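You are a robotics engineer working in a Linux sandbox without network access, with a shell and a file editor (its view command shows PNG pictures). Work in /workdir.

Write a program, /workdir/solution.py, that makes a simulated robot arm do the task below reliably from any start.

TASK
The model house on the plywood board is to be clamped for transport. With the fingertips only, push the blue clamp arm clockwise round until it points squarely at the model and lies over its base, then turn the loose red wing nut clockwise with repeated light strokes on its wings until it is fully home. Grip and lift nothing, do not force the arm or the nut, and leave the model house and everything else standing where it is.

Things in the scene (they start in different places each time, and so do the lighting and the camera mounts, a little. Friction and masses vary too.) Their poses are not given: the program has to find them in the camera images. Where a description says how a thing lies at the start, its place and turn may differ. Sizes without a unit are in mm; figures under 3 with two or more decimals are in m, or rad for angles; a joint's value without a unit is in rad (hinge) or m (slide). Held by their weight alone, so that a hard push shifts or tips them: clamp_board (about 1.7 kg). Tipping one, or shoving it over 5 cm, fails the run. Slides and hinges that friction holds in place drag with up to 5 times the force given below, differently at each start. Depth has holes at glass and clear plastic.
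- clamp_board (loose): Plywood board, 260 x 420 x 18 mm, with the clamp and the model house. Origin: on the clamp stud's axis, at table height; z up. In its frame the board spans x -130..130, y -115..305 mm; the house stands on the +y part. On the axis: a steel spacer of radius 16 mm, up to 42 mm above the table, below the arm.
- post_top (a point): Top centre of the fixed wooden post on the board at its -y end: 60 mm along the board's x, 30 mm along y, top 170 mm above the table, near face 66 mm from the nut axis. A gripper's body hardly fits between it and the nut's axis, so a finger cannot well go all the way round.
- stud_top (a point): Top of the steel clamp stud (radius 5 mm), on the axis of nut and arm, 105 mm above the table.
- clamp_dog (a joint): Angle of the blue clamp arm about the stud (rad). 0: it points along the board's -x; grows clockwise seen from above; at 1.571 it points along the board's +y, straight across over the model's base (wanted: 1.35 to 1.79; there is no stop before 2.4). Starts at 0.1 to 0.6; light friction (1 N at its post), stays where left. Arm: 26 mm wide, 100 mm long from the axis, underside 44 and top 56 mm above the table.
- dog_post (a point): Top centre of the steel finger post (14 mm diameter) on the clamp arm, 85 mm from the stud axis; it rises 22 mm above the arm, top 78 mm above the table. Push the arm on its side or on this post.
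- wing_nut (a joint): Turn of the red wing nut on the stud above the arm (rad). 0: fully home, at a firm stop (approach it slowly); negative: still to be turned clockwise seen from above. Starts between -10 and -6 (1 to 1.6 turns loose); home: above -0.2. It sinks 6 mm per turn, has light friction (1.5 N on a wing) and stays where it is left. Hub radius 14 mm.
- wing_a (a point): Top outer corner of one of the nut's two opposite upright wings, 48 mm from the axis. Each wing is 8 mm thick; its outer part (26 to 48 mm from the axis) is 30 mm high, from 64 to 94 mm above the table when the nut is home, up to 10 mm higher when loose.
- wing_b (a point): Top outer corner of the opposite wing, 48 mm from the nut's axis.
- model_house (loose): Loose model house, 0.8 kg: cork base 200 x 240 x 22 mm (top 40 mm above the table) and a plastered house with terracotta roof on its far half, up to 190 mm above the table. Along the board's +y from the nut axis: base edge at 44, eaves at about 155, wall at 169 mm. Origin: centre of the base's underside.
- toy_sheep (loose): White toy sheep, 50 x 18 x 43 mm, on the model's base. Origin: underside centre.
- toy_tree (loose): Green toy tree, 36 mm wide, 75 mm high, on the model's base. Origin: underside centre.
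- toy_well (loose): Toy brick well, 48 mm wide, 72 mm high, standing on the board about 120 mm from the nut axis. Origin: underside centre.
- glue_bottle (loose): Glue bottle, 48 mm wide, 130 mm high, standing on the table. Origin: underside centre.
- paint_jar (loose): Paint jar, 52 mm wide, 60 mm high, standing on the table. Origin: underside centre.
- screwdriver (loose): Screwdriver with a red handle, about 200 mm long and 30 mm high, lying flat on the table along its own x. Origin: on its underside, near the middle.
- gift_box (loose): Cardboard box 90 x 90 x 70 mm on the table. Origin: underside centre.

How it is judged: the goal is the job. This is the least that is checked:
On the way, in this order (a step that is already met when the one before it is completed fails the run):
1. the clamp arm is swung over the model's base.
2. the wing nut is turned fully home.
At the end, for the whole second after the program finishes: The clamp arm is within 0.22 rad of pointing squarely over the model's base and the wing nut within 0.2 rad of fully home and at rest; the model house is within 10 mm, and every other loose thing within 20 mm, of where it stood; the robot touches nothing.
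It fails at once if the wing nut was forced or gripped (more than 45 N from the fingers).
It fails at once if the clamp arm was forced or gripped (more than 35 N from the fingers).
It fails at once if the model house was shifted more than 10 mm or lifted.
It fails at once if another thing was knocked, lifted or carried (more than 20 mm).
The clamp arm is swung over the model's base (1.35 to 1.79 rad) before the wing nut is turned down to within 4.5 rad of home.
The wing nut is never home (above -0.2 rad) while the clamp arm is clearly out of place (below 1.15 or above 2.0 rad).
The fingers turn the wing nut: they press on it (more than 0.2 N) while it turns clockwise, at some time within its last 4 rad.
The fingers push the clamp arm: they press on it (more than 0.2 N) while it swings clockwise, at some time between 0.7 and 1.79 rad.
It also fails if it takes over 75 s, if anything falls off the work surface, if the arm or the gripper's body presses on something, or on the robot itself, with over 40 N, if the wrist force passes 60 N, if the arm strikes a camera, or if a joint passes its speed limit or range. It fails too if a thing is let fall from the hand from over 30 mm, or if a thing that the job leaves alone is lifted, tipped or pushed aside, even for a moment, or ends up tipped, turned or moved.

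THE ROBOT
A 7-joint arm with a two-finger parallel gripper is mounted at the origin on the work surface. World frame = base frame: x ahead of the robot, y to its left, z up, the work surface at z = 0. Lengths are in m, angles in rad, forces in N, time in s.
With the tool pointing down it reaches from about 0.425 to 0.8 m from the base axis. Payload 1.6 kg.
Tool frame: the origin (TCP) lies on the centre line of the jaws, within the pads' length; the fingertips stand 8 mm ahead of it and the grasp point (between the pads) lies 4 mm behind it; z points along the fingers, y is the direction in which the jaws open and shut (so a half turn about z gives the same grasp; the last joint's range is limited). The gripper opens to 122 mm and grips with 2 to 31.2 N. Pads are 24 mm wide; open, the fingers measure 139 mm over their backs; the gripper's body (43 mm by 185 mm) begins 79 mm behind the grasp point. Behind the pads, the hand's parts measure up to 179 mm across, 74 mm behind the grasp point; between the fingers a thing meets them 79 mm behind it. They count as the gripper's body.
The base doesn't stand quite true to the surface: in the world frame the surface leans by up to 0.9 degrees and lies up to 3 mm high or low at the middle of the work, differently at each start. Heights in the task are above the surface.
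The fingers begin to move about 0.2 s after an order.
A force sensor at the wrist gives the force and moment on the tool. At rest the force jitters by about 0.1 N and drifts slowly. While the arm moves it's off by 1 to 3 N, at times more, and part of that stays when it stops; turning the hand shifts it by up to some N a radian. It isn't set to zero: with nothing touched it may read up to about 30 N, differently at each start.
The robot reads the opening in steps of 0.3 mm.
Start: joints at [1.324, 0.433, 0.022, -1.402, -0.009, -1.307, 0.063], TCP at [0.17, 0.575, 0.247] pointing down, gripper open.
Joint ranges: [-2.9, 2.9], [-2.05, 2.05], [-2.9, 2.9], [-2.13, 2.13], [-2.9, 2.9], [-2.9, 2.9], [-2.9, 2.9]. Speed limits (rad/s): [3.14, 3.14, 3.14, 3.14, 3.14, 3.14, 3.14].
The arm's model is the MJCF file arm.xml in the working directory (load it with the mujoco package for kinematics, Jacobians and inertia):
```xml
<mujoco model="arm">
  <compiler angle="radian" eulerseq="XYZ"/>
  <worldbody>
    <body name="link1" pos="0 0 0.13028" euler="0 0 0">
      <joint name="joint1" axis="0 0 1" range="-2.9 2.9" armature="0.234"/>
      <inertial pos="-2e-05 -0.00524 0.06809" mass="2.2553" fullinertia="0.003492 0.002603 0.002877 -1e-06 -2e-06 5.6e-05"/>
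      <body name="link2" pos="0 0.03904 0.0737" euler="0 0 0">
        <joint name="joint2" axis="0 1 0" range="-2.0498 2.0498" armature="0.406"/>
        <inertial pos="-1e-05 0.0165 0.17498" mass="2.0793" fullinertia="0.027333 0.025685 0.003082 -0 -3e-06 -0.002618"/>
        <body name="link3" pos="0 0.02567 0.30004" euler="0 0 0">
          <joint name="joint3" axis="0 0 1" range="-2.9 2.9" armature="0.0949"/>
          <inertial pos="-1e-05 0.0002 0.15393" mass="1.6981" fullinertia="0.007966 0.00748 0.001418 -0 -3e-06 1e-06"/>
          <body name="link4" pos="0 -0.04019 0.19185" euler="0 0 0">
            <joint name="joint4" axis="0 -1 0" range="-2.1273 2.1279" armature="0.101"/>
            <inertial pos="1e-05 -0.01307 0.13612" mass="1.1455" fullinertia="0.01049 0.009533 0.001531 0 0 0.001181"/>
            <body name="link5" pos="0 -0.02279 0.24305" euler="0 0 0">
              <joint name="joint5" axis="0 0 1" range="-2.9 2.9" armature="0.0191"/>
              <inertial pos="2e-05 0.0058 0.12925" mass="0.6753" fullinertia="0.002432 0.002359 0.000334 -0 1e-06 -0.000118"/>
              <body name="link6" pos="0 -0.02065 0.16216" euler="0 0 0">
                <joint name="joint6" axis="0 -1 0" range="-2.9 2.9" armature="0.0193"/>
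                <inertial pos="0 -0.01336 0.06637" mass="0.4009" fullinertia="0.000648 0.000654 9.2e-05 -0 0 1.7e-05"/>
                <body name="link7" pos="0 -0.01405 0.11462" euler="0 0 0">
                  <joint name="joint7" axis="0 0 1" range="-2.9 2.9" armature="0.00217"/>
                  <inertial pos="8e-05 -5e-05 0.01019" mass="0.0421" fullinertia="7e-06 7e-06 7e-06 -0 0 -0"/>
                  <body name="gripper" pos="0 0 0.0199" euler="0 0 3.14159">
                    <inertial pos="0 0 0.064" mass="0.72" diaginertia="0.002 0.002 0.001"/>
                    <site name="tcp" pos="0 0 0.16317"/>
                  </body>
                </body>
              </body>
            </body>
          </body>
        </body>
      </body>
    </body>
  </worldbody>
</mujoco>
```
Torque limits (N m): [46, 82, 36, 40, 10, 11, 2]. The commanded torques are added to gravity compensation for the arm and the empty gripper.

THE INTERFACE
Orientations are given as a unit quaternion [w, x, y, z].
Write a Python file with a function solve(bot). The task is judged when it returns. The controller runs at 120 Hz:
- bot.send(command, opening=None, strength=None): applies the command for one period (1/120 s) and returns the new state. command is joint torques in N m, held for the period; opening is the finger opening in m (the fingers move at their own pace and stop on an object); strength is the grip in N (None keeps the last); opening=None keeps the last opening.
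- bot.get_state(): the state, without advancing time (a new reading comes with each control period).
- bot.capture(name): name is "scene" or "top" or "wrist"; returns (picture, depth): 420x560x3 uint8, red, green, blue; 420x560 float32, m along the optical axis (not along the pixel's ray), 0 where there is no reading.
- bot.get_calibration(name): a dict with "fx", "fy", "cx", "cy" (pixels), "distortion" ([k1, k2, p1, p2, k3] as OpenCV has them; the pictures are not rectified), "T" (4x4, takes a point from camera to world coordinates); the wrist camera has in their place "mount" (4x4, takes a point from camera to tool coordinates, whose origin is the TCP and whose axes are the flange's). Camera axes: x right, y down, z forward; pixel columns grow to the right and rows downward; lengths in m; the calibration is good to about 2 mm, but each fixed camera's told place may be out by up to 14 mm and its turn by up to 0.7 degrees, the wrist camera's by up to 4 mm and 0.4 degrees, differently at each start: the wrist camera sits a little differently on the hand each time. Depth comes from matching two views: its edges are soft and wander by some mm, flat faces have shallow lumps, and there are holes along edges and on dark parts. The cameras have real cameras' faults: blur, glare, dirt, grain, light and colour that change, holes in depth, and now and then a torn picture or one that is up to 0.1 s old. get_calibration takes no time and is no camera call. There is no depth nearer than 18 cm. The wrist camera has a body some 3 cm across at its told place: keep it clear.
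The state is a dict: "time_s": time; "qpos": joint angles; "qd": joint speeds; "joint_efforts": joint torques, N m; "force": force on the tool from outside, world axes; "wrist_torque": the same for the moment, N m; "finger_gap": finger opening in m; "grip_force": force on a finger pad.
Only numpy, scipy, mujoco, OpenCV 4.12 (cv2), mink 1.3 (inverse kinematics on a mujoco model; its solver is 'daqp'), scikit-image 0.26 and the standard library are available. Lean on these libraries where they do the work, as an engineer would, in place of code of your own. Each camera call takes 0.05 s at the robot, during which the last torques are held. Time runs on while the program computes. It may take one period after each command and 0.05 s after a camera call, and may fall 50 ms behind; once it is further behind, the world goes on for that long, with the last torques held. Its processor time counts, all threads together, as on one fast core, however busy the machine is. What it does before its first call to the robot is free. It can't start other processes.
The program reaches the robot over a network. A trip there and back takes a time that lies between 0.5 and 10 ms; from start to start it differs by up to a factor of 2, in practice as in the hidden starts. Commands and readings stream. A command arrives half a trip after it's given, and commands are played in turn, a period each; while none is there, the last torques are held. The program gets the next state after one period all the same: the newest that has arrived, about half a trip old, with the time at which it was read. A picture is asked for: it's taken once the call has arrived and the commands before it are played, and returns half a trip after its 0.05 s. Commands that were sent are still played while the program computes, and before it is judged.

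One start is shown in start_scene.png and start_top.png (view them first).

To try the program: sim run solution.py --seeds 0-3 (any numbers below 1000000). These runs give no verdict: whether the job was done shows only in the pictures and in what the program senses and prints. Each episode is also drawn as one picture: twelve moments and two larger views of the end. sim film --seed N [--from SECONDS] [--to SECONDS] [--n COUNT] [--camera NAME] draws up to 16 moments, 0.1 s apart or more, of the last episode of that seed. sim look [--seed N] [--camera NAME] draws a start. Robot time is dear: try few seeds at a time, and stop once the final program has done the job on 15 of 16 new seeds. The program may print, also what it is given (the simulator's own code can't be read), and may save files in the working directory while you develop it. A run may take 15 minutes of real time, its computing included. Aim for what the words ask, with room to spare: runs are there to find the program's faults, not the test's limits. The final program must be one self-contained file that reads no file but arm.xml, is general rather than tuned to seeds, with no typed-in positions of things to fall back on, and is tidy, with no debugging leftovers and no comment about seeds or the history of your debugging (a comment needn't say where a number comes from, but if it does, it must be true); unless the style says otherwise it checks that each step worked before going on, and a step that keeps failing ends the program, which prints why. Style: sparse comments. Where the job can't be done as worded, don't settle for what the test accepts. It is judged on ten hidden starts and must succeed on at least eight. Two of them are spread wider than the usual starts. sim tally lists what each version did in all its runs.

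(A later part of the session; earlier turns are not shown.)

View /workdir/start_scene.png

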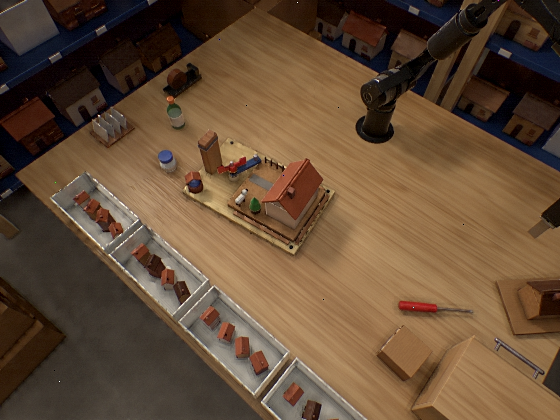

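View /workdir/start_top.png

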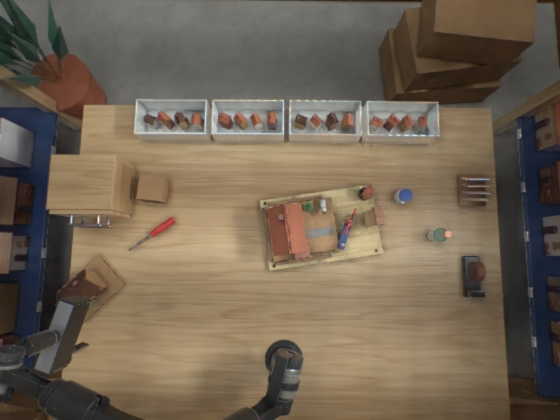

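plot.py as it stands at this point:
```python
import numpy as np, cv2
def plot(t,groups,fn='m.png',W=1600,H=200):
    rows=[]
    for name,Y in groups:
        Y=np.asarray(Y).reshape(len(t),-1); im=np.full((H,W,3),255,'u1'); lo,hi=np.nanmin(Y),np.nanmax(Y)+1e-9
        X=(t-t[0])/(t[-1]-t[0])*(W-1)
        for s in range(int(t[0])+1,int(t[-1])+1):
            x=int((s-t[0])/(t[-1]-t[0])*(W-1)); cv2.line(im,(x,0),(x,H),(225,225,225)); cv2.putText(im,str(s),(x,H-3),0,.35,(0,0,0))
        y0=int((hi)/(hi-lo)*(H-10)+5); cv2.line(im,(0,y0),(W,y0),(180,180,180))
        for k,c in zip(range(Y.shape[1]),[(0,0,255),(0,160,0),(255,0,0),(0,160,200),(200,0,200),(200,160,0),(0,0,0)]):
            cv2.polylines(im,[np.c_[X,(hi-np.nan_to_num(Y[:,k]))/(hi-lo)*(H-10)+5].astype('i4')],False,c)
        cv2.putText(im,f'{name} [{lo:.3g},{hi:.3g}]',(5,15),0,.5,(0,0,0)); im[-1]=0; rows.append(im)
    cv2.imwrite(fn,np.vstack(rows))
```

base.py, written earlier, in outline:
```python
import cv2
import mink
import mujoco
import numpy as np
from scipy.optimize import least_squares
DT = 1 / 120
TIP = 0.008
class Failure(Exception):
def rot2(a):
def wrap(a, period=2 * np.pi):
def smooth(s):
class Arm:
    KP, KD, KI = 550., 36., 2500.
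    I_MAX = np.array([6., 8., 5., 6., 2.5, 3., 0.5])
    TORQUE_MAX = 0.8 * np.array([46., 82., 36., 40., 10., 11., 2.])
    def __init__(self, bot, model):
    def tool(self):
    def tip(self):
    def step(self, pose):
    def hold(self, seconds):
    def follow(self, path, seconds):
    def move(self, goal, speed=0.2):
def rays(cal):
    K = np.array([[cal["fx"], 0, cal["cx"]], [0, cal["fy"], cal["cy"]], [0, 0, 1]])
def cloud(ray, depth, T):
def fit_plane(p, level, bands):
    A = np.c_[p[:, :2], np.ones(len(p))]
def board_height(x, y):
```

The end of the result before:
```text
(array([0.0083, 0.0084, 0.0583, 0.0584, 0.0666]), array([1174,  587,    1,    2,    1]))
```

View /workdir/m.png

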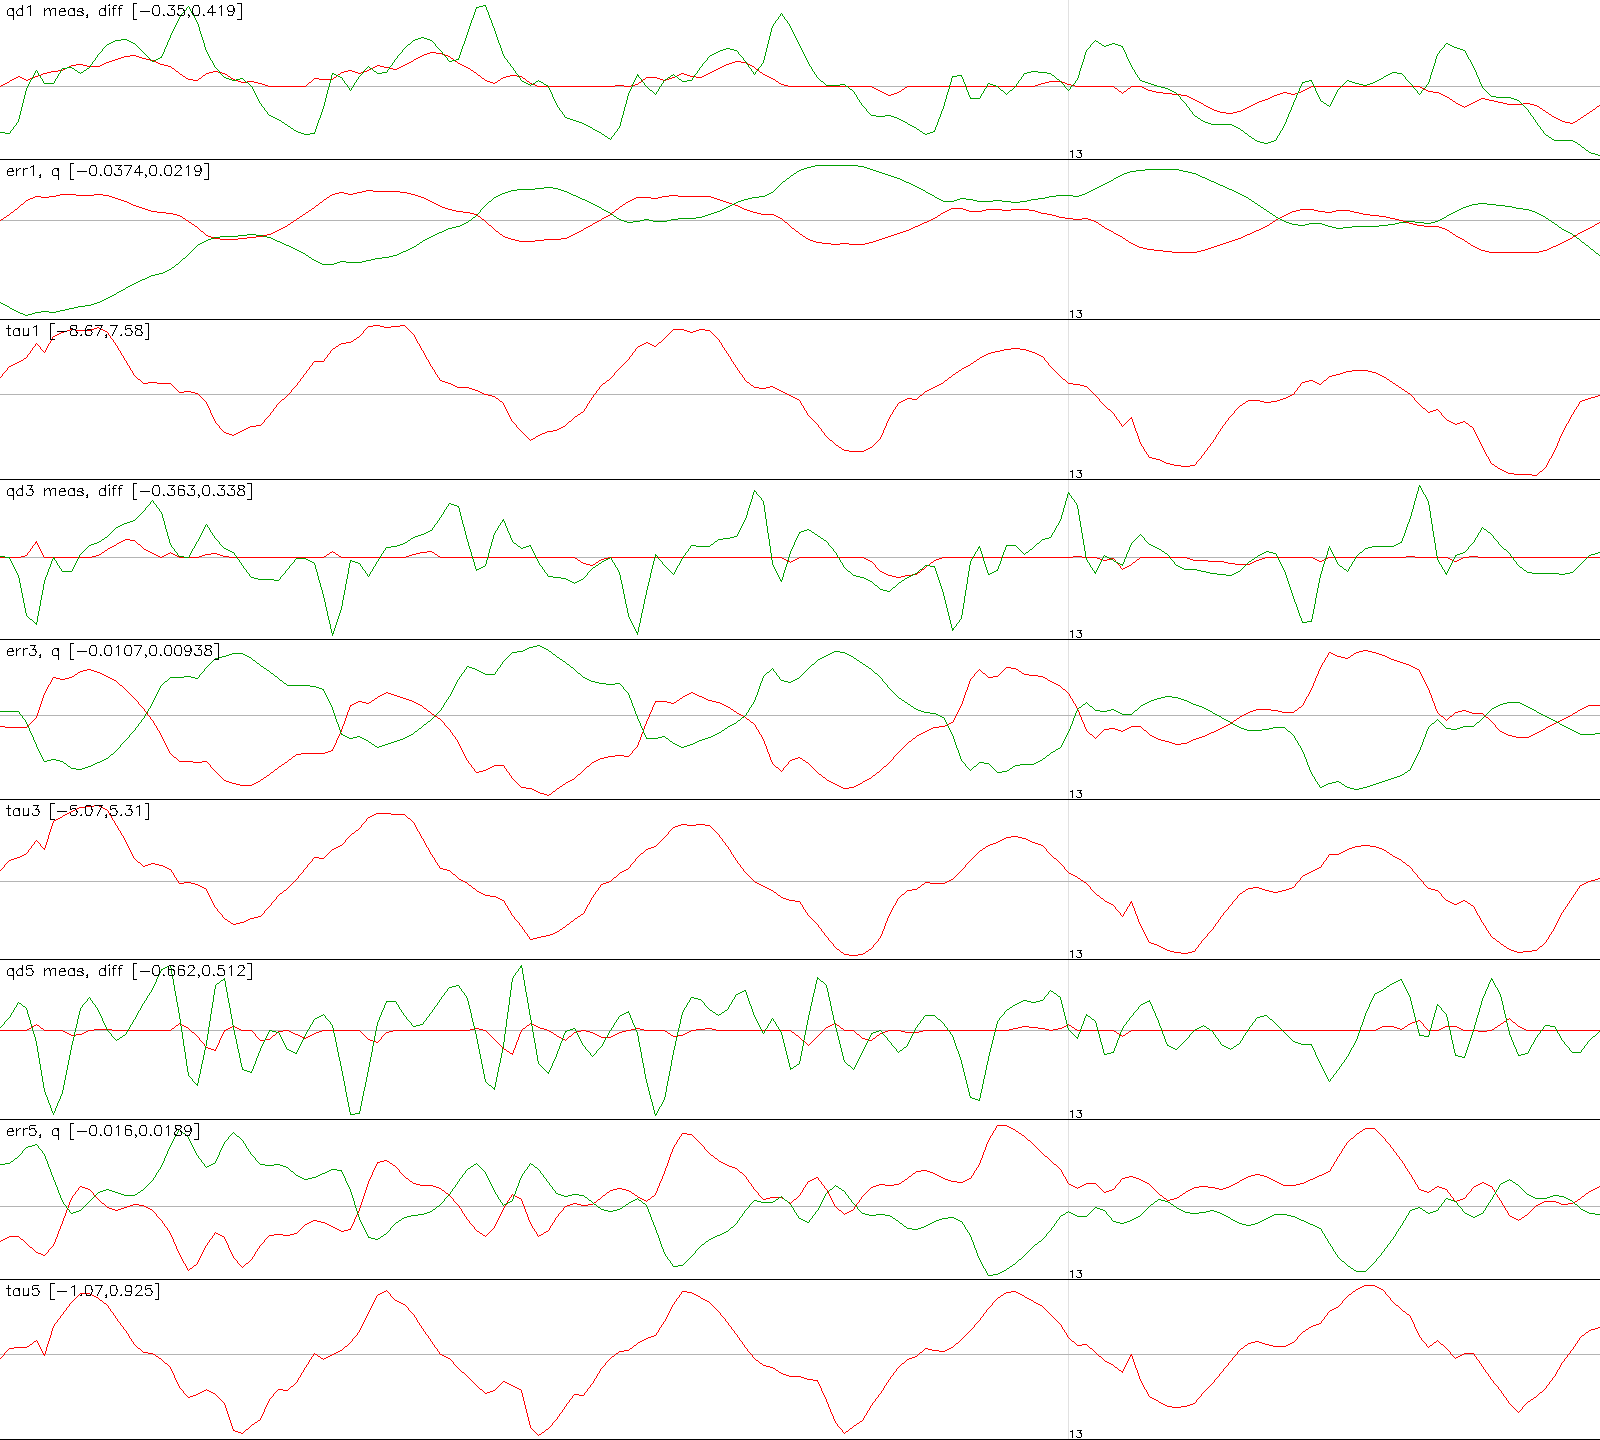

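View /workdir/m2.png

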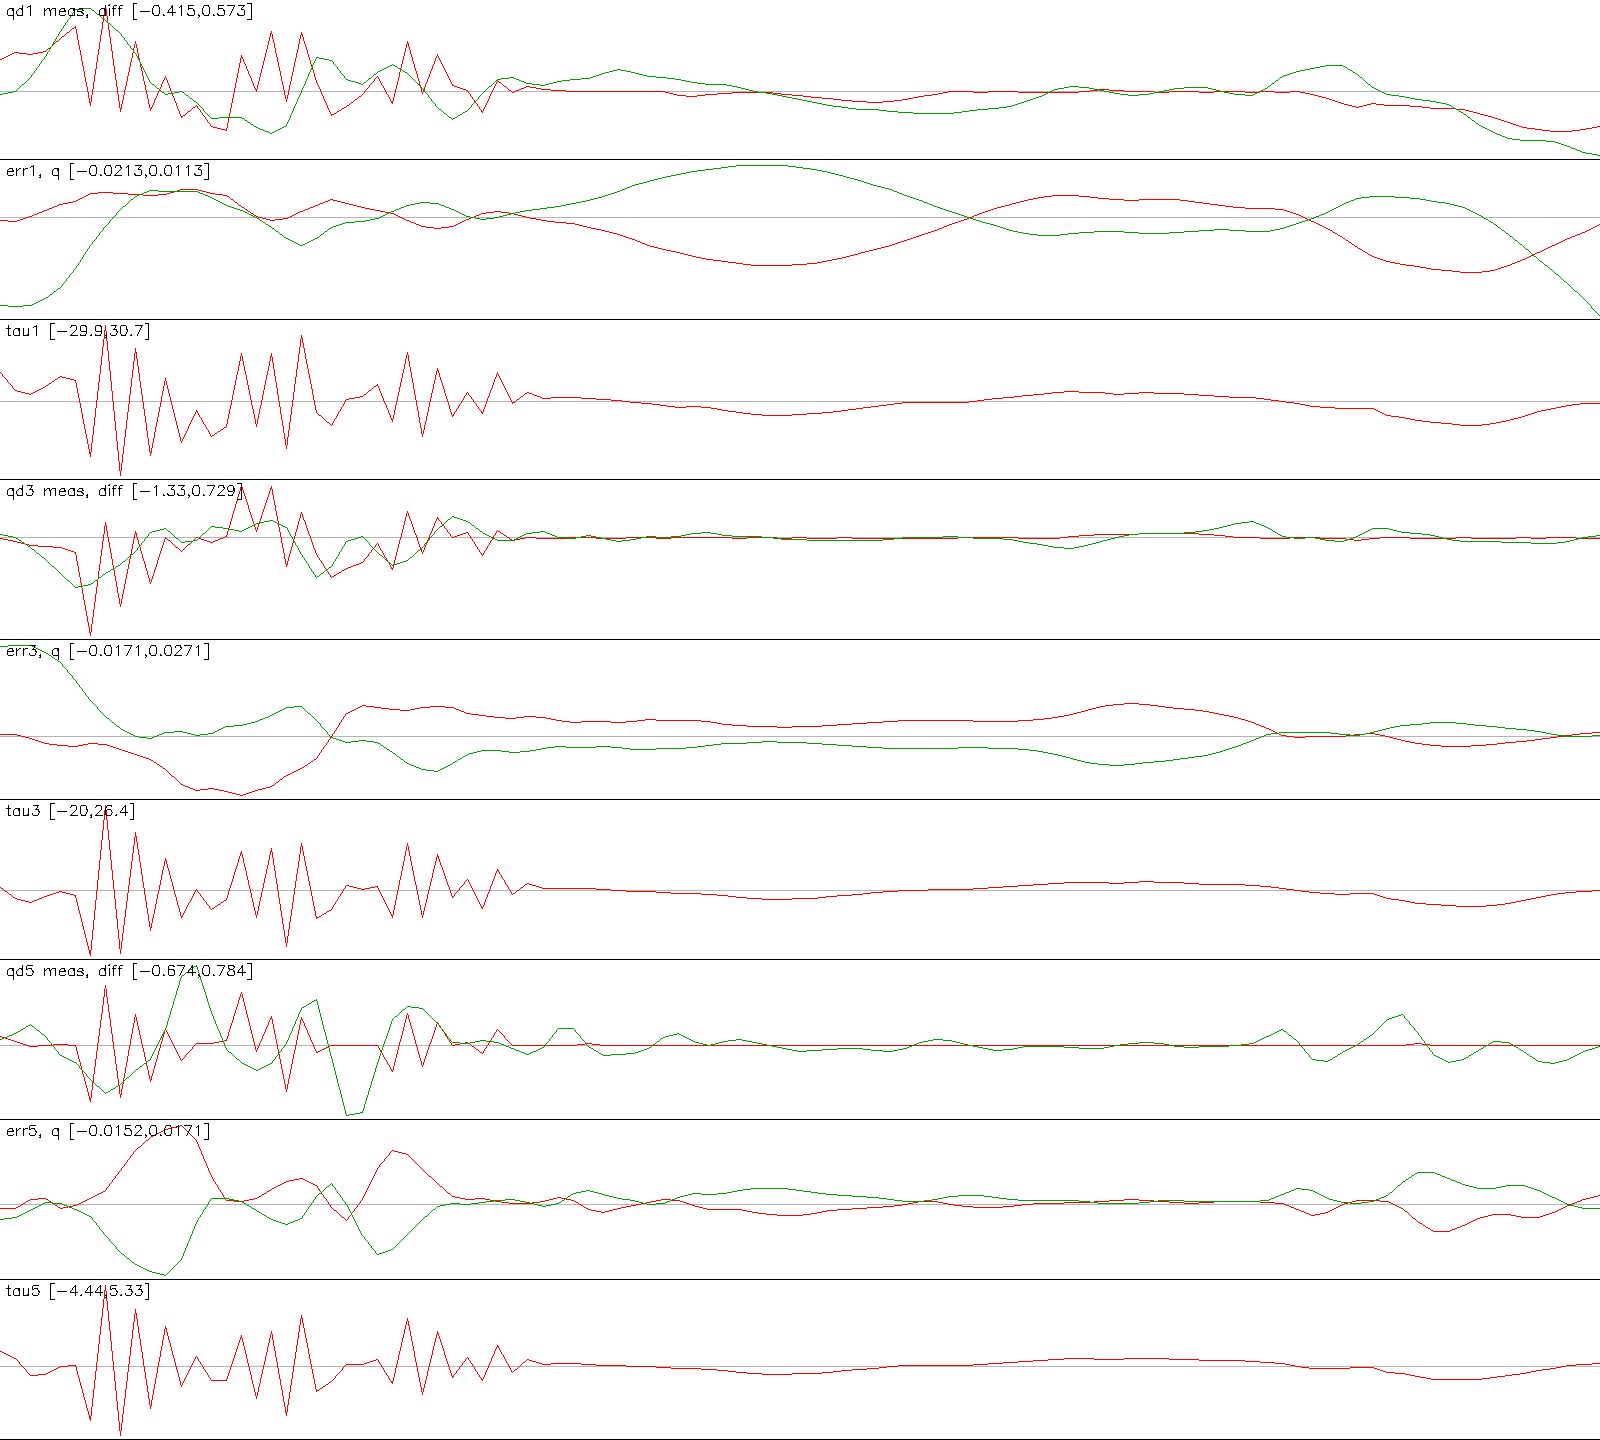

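```bash
cd /workdir; cat > t4.py <<'E'
import pickle,glob,numpy as np,cv2,sys,mujoco
from plot import plot
from scipy.ndimage import gaussian_filter1d as gf
d=pickle.load(open(sorted(glob.glob('data/w_*'))[-1],'rb')); L=d['log']; t=L[:,0]
q=L[:,37:44]; v=L[:,22:29]; tau=L[:,29:36]
th=np.r_[np.zeros((1,7)),np.cumsum((v[1:]+v[:-1])/2*np.diff(t)[:,None],0)]
de=q-q[0]-th
plot(t,[(f'q-theta {j+1}',de[:,j]) for j in range(7)],'m.png')
m=mujoco.MjModel.from_xml_path('arm.xml'); m.opt.gravity[:]=0; arm=m.dof_armature.copy(); m.dof_armature[:]=0; D=mujoco.MjData(m)
qs=gf(q,1.2,axis=0); dq=np.gradient(qs,axis=0)*120; ddq=np.gradient(dq,axis=0)*120
tl=[]
for a,b,c in zip(q,dq,ddq):
    D.qpos[:]=a;D.qvel[:]=b;D.qacc[:]=c; mujoco.mj_inverse(m,D); tl.append(D.qfrc_inverse.copy())
tl=np.array(tl); dh=de-gf(de,25,axis=0); ok=t>1
def sc(x,y,n):
    im=np.full((300,400,3),255,'u1'); xl,xh=np.percentile(x,[.3,99.7]); yl,yh=np.percentile(y,[.3,99.7])
    for a,b in zip(x,y): cv2.circle(im,(int((a-xl)/(xh-xl)*399),int((yh-b)/(yh-yl)*299)),1,(200,0,0))
    cv2.putText(im,f'{n} x[{xl:.3g},{xh:.3g}] y[{yl:.3g},{yh:.3g}]',(2,12),0,.42,(0,0,255)); im[-1]=0; im[:,-1]=0; return im
acc=np.gradient(gf(v,1.2,axis=0),axis=0)*120
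fr=gf(np.roll(tau,1,0),1.2,axis=0)-tl-arm*acc
A=[sc(-dh[ok,j],tl[ok,j],f'j{j+1} defl/tau') for j in range(7)]; B=[sc(v[ok,j],fr[ok,j],f'j{j+1} v/fr') for j in range(7)]
A.append(A[0]*0);B.append(A[-1])
cv2.imwrite('m2.png',np.vstack([np.hstack(x) for x in (A[:4],A[4:],B[:4],B[4:])]))
E
python t4.py
```

View /workdir/m.png

View /workdir/m2.png

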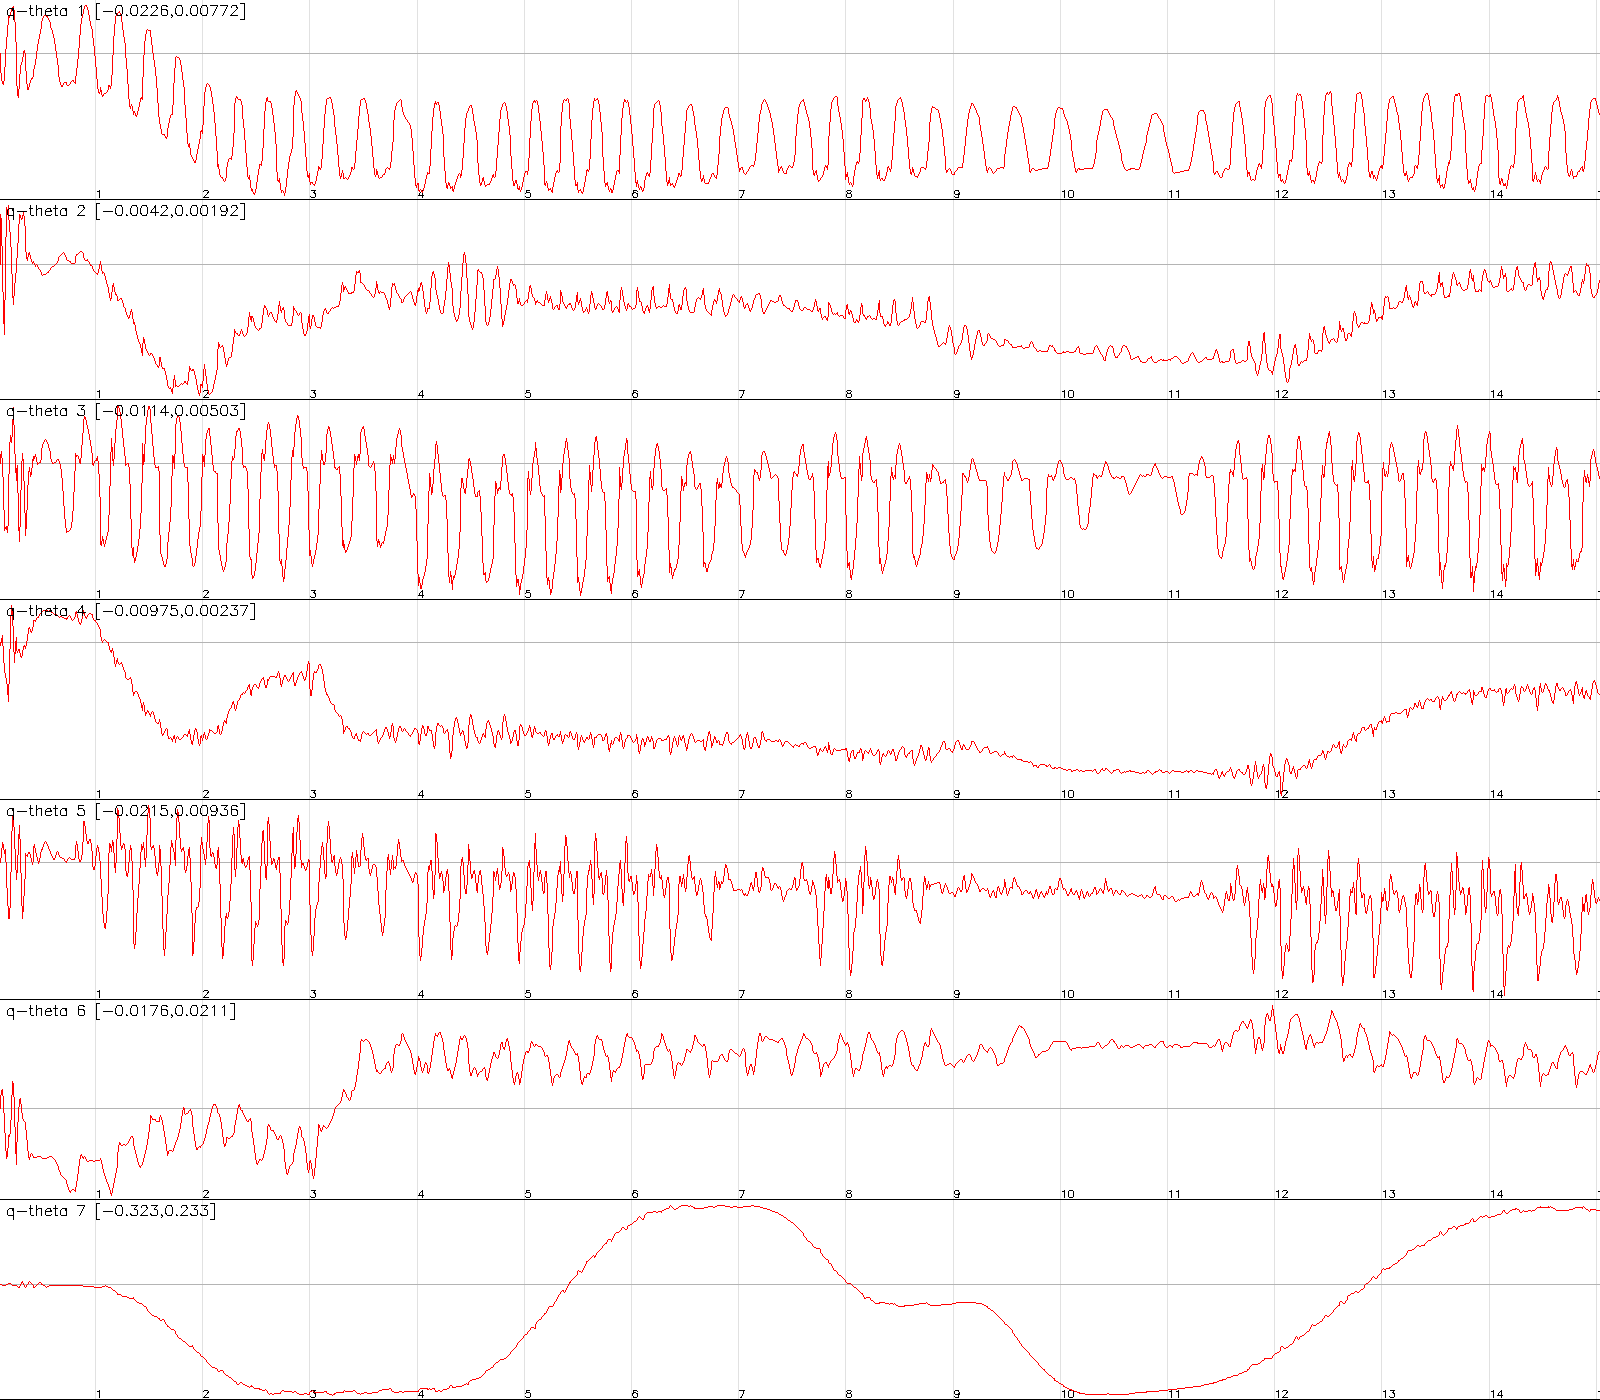

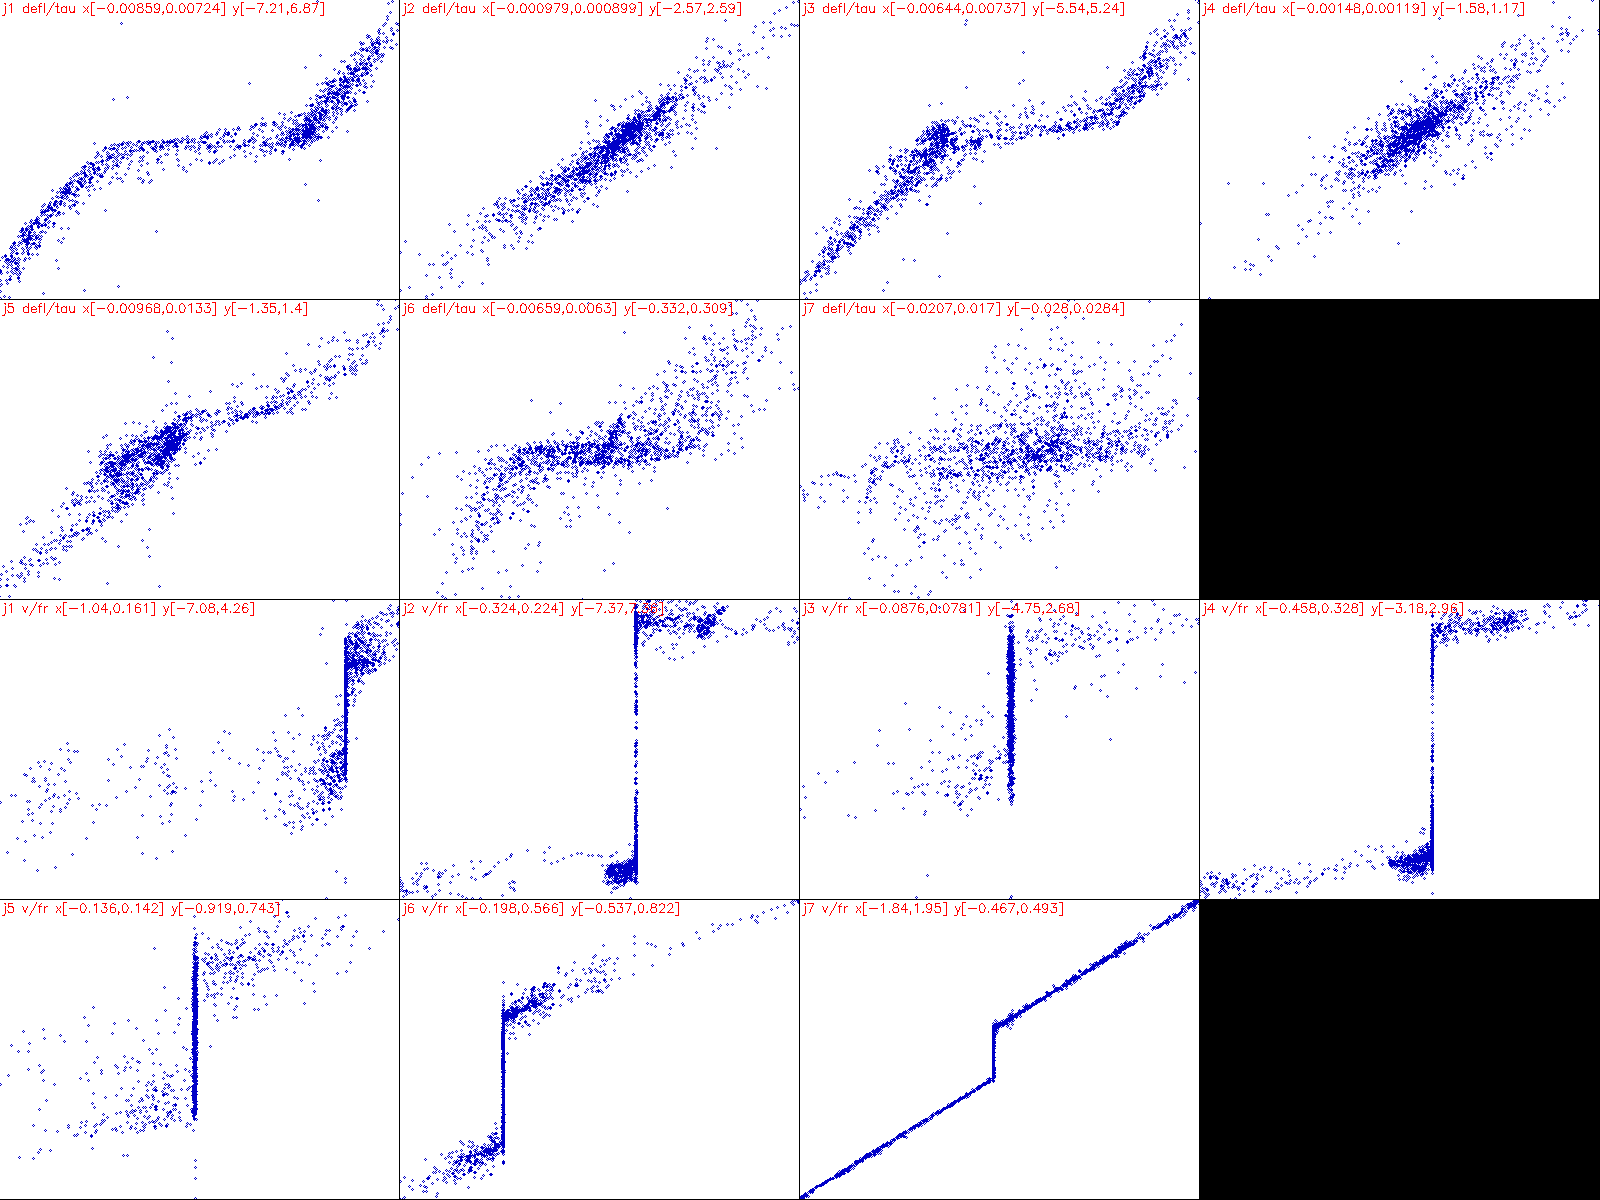

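```bash
cd /workdir; cat > fake.py <<'E'
import mujoco, numpy as np, collections
class Fake:
    def __init__(s,delay=0,fs=1.,nut=None,q0=[1.324,0.433,0.022,-1.402,-0.009,-1.307,0.063]):
        x=open('arm.xml').read()
        x=x.replace('<site name="tcp" pos="0 0 0.16317"/>','<site name="tcp" pos="0 0 0.16317"/><geom type="box" size=".012 .0085 .04" pos="0 0 .13117" friction="1" solref="0.005 1"/>')
        if nut:
            cx,cy,a0,turn,fr=nut
            x=x.replace('</worldbody>',f'<body pos="{cx} {cy} .084" euler="0 0 {-a0}"><joint axis="0 0 -1" range="-1 {turn}" frictionloss="{fr*.04}" armature="1e-4" solreffriction="0.003 1" solimpfriction=".99 .999 .001" solreflimit="0.004 1" solimplimit=".99 .999 .001"/><geom type="box" size=".048 .004 .015" mass=".05" solref="0.005 1"/></body></worldbody>')
        s.m=mujoco.MjModel.from_xml_string(x); s.m.opt.timestep=1/1200; s.J=s.m.dof_armature[:7].copy(); s.m.dof_armature[:7]=s.J*.03
        s.d=mujoco.MjData(s.m); s.d.qpos[:7]=q0; s.k=np.array([1500,2800,1200,1100,170,150,30.]); s.b=.0033
        s.c=s.k*.0015; s.fc=fs*np.array([2.3,6.1,1.8,2.5,.5,.3,.09]); s.fv=fs*np.array([1,2,1,1.3,.9,.9,.2])
        mujoco.mj_forward(s.m,s.d); g=s.d.qfrc_bias[:7]; s.th=s.d.qpos[:7]+g/s.k+np.sign(g)*s.b*(abs(g)>.05); s.v=np.zeros(7)
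        s.buf=collections.deque([np.zeros(7)]*delay); s.F=np.zeros(3); s.M=np.zeros(3); s.peak=0; s.hist=[]
    def get_state(s): return dict(time_s=s.d.time,qpos=s.d.qpos[:7].copy(),qd=s.v.copy(),force=s.F+np.random.randn(3)*.3,wrist_torque=s.M.copy(),finger_gap=0.)
    def send(s,u,opening=None,strength=None):
        h=s.m.opt.timestep; s.F=np.zeros(3); f=np.zeros(6)
        for i in range(10):
            s.buf.append(u); uu=s.buf.popleft()
            e=s.th-s.d.qpos[:7]; de=e-np.clip(e,-s.b,s.b); t=s.k*de+s.c*(s.v-s.d.qvel[:7])*np.where(de!=0,1,.03)
            v=s.v+h*(uu+s.d.qfrc_bias[:7]-t-s.fv*s.v)/s.J; s.v=np.sign(v)*np.maximum(abs(v)-h*s.fc/s.J,0); s.th+=h*s.v
            s.d.qfrc_applied[:7]=t; mujoco.mj_step(s.m,s.d)
            for j in range(s.d.ncon):
                mujoco.mj_contactForce(s.m,s.d,j,f); s.F-=s.d.contact[j].frame.reshape(3,3).T@f[:3]/10
        s.hist.append(np.r_[s.F,s.d.qpos[-1]])
        return s.get_state()
E
cat > ctl.py <<'E'
from base import *
import base
class Arm2(Arm):
    KP = np.array([600., 1000., 350., 450., 80., 80., 6.])
    KD = np.array([18., 30., 8., 9., 1.2, 1.2, 0.08])
    DRY = np.array([2.0, 5.2, 1.5, 2.1, 0.4, 0.25, 0.08])
    VISCOUS = np.array([1., 2., 1., 1.3, 0.9, 0.9, 0.2])
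    RI=4; RB=np.array([4,4,4,4,4,4,30.]); FF=0
    def __init__(s,*a):
        super().__init__(*a); s.motor=s.state['qpos'].copy(); s.load=np.zeros(3)
        T=s.tool(); s.lean=mink.SO3.from_matrix(T[:3,:3]@s.down(s.pose[3]).T).log()
    def down(s,h):
        c,n=np.cos(h),np.sin(h); return np.array([[c, n, 0], [n, -c, 0], [0, 0, -1.]])
    def step(self, pose):
        self.lean*=.98
        R = mink.SO3.exp(self.lean)@mink.SO3.from_matrix(self.down(pose[3]))
        self.frame.set_target(mink.SE3.from_rotation_and_translation(R, pose[:3] - R.apply(np.array([0, 0, TIP]))))
        self.frame.gain=.5; self.posture.gain=.01
        qd = mink.solve_ik(self.ik, [self.frame, self.posture], DT, "daqp", damping=1e-9, limits=self.limits)
        self.ik.integrate_inplace(qd, DT)
        self.data.qpos[:], self.data.qvel[:] = self.ik.q, qd
        self.data.qacc[:] = np.clip((qd - self.qd_ref) / DT,-8,8)
        mujoco.mj_inverse(self.model, self.data)
        self.motor+=self.state['qd']*DT; self.motor+=self.RB*DT*(self.state['qpos']-self.motor)
        error = self.ik.q - DT * qd - self.motor
        self.integral = np.clip(self.integral + self.RI*self.KP*DT*error, -self.I_MAX, self.I_MAX)
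        J=np.zeros((3,7)); mujoco.mj_jacSite(self.model,self.data,J,None,0)
        self.load+=.12*(self.state['force']-self.load)
        torque = self.data.qfrc_inverse + self.integral+self.KP*error+self.KD*(qd-self.state['qd'])+self.DRY*np.tanh(qd/.01)+self.VISCOUS*qd-self.FF*J.T@self.load
        self.qd_ref, self.pose = qd, np.array(pose)
        self.state = self.bot.send(np.clip(torque, -self.TORQUE_MAX, self.TORQUE_MAX), opening=self.opening)
        s=self.state
        self.log.append(np.r_[s['time_s'],self.pose,self.tip(),s['force'],s['wrist_torque'],error,s['qd'],torque,s['finger_gap'],s['qpos']])
if __name__=='__main__':
    from fake import Fake; from plot import plot
    model=mujoco.MjModel.from_xml_path('arm.xml'); model.opt.gravity[:]=0
    G=[]
    for delay,RI,RB,FF in [(2,4,4,0),(12,4,4,0),(2,8,2,0),(2,3,3,.7),(12,3,3,.7)]:
        bot=Fake(delay,1,(.55,.1,.6,2.6,7)); a=Arm2(bot,model); a.RI=RI; a.RB=np.r_[[RB]*6,30]; a.FF=FF
        at=lambda f,z:np.array([.55-.038*np.cos(f),.1+.038*np.sin(f),z,np.pi/2-f])
        a.move(at(0,.2),.25); a.hold(.5); a.move(at(0,.082),.15); a.hold(.2)
        a.follow(lambda s:at(3.3*s,.082),4.5); a.hold(.5)
        L=np.array(a.log); e=L[:,5:8]-L[:,1:4]; u=L[:,1:3]-[.55,.1]; u/=np.linalg.norm(u,axis=1)[:,None]
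        G+=[(f'{delay,RI,RB,FF} rad,tan,z',1e3*np.c_[(e[:,:2]*u).sum(1),e[:,0]*u[:,1]-e[:,1]*u[:,0],e[:,2]]),('F',np.linalg.norm(np.array(bot.hist)[:,:3],axis=1))]
    plot(L[:,0],G,H=160)
E
time python ctl.py
```

View /workdir/m.png

```text

real	0m10.362s
user	0m10.602s
sys	0m0.343s
```

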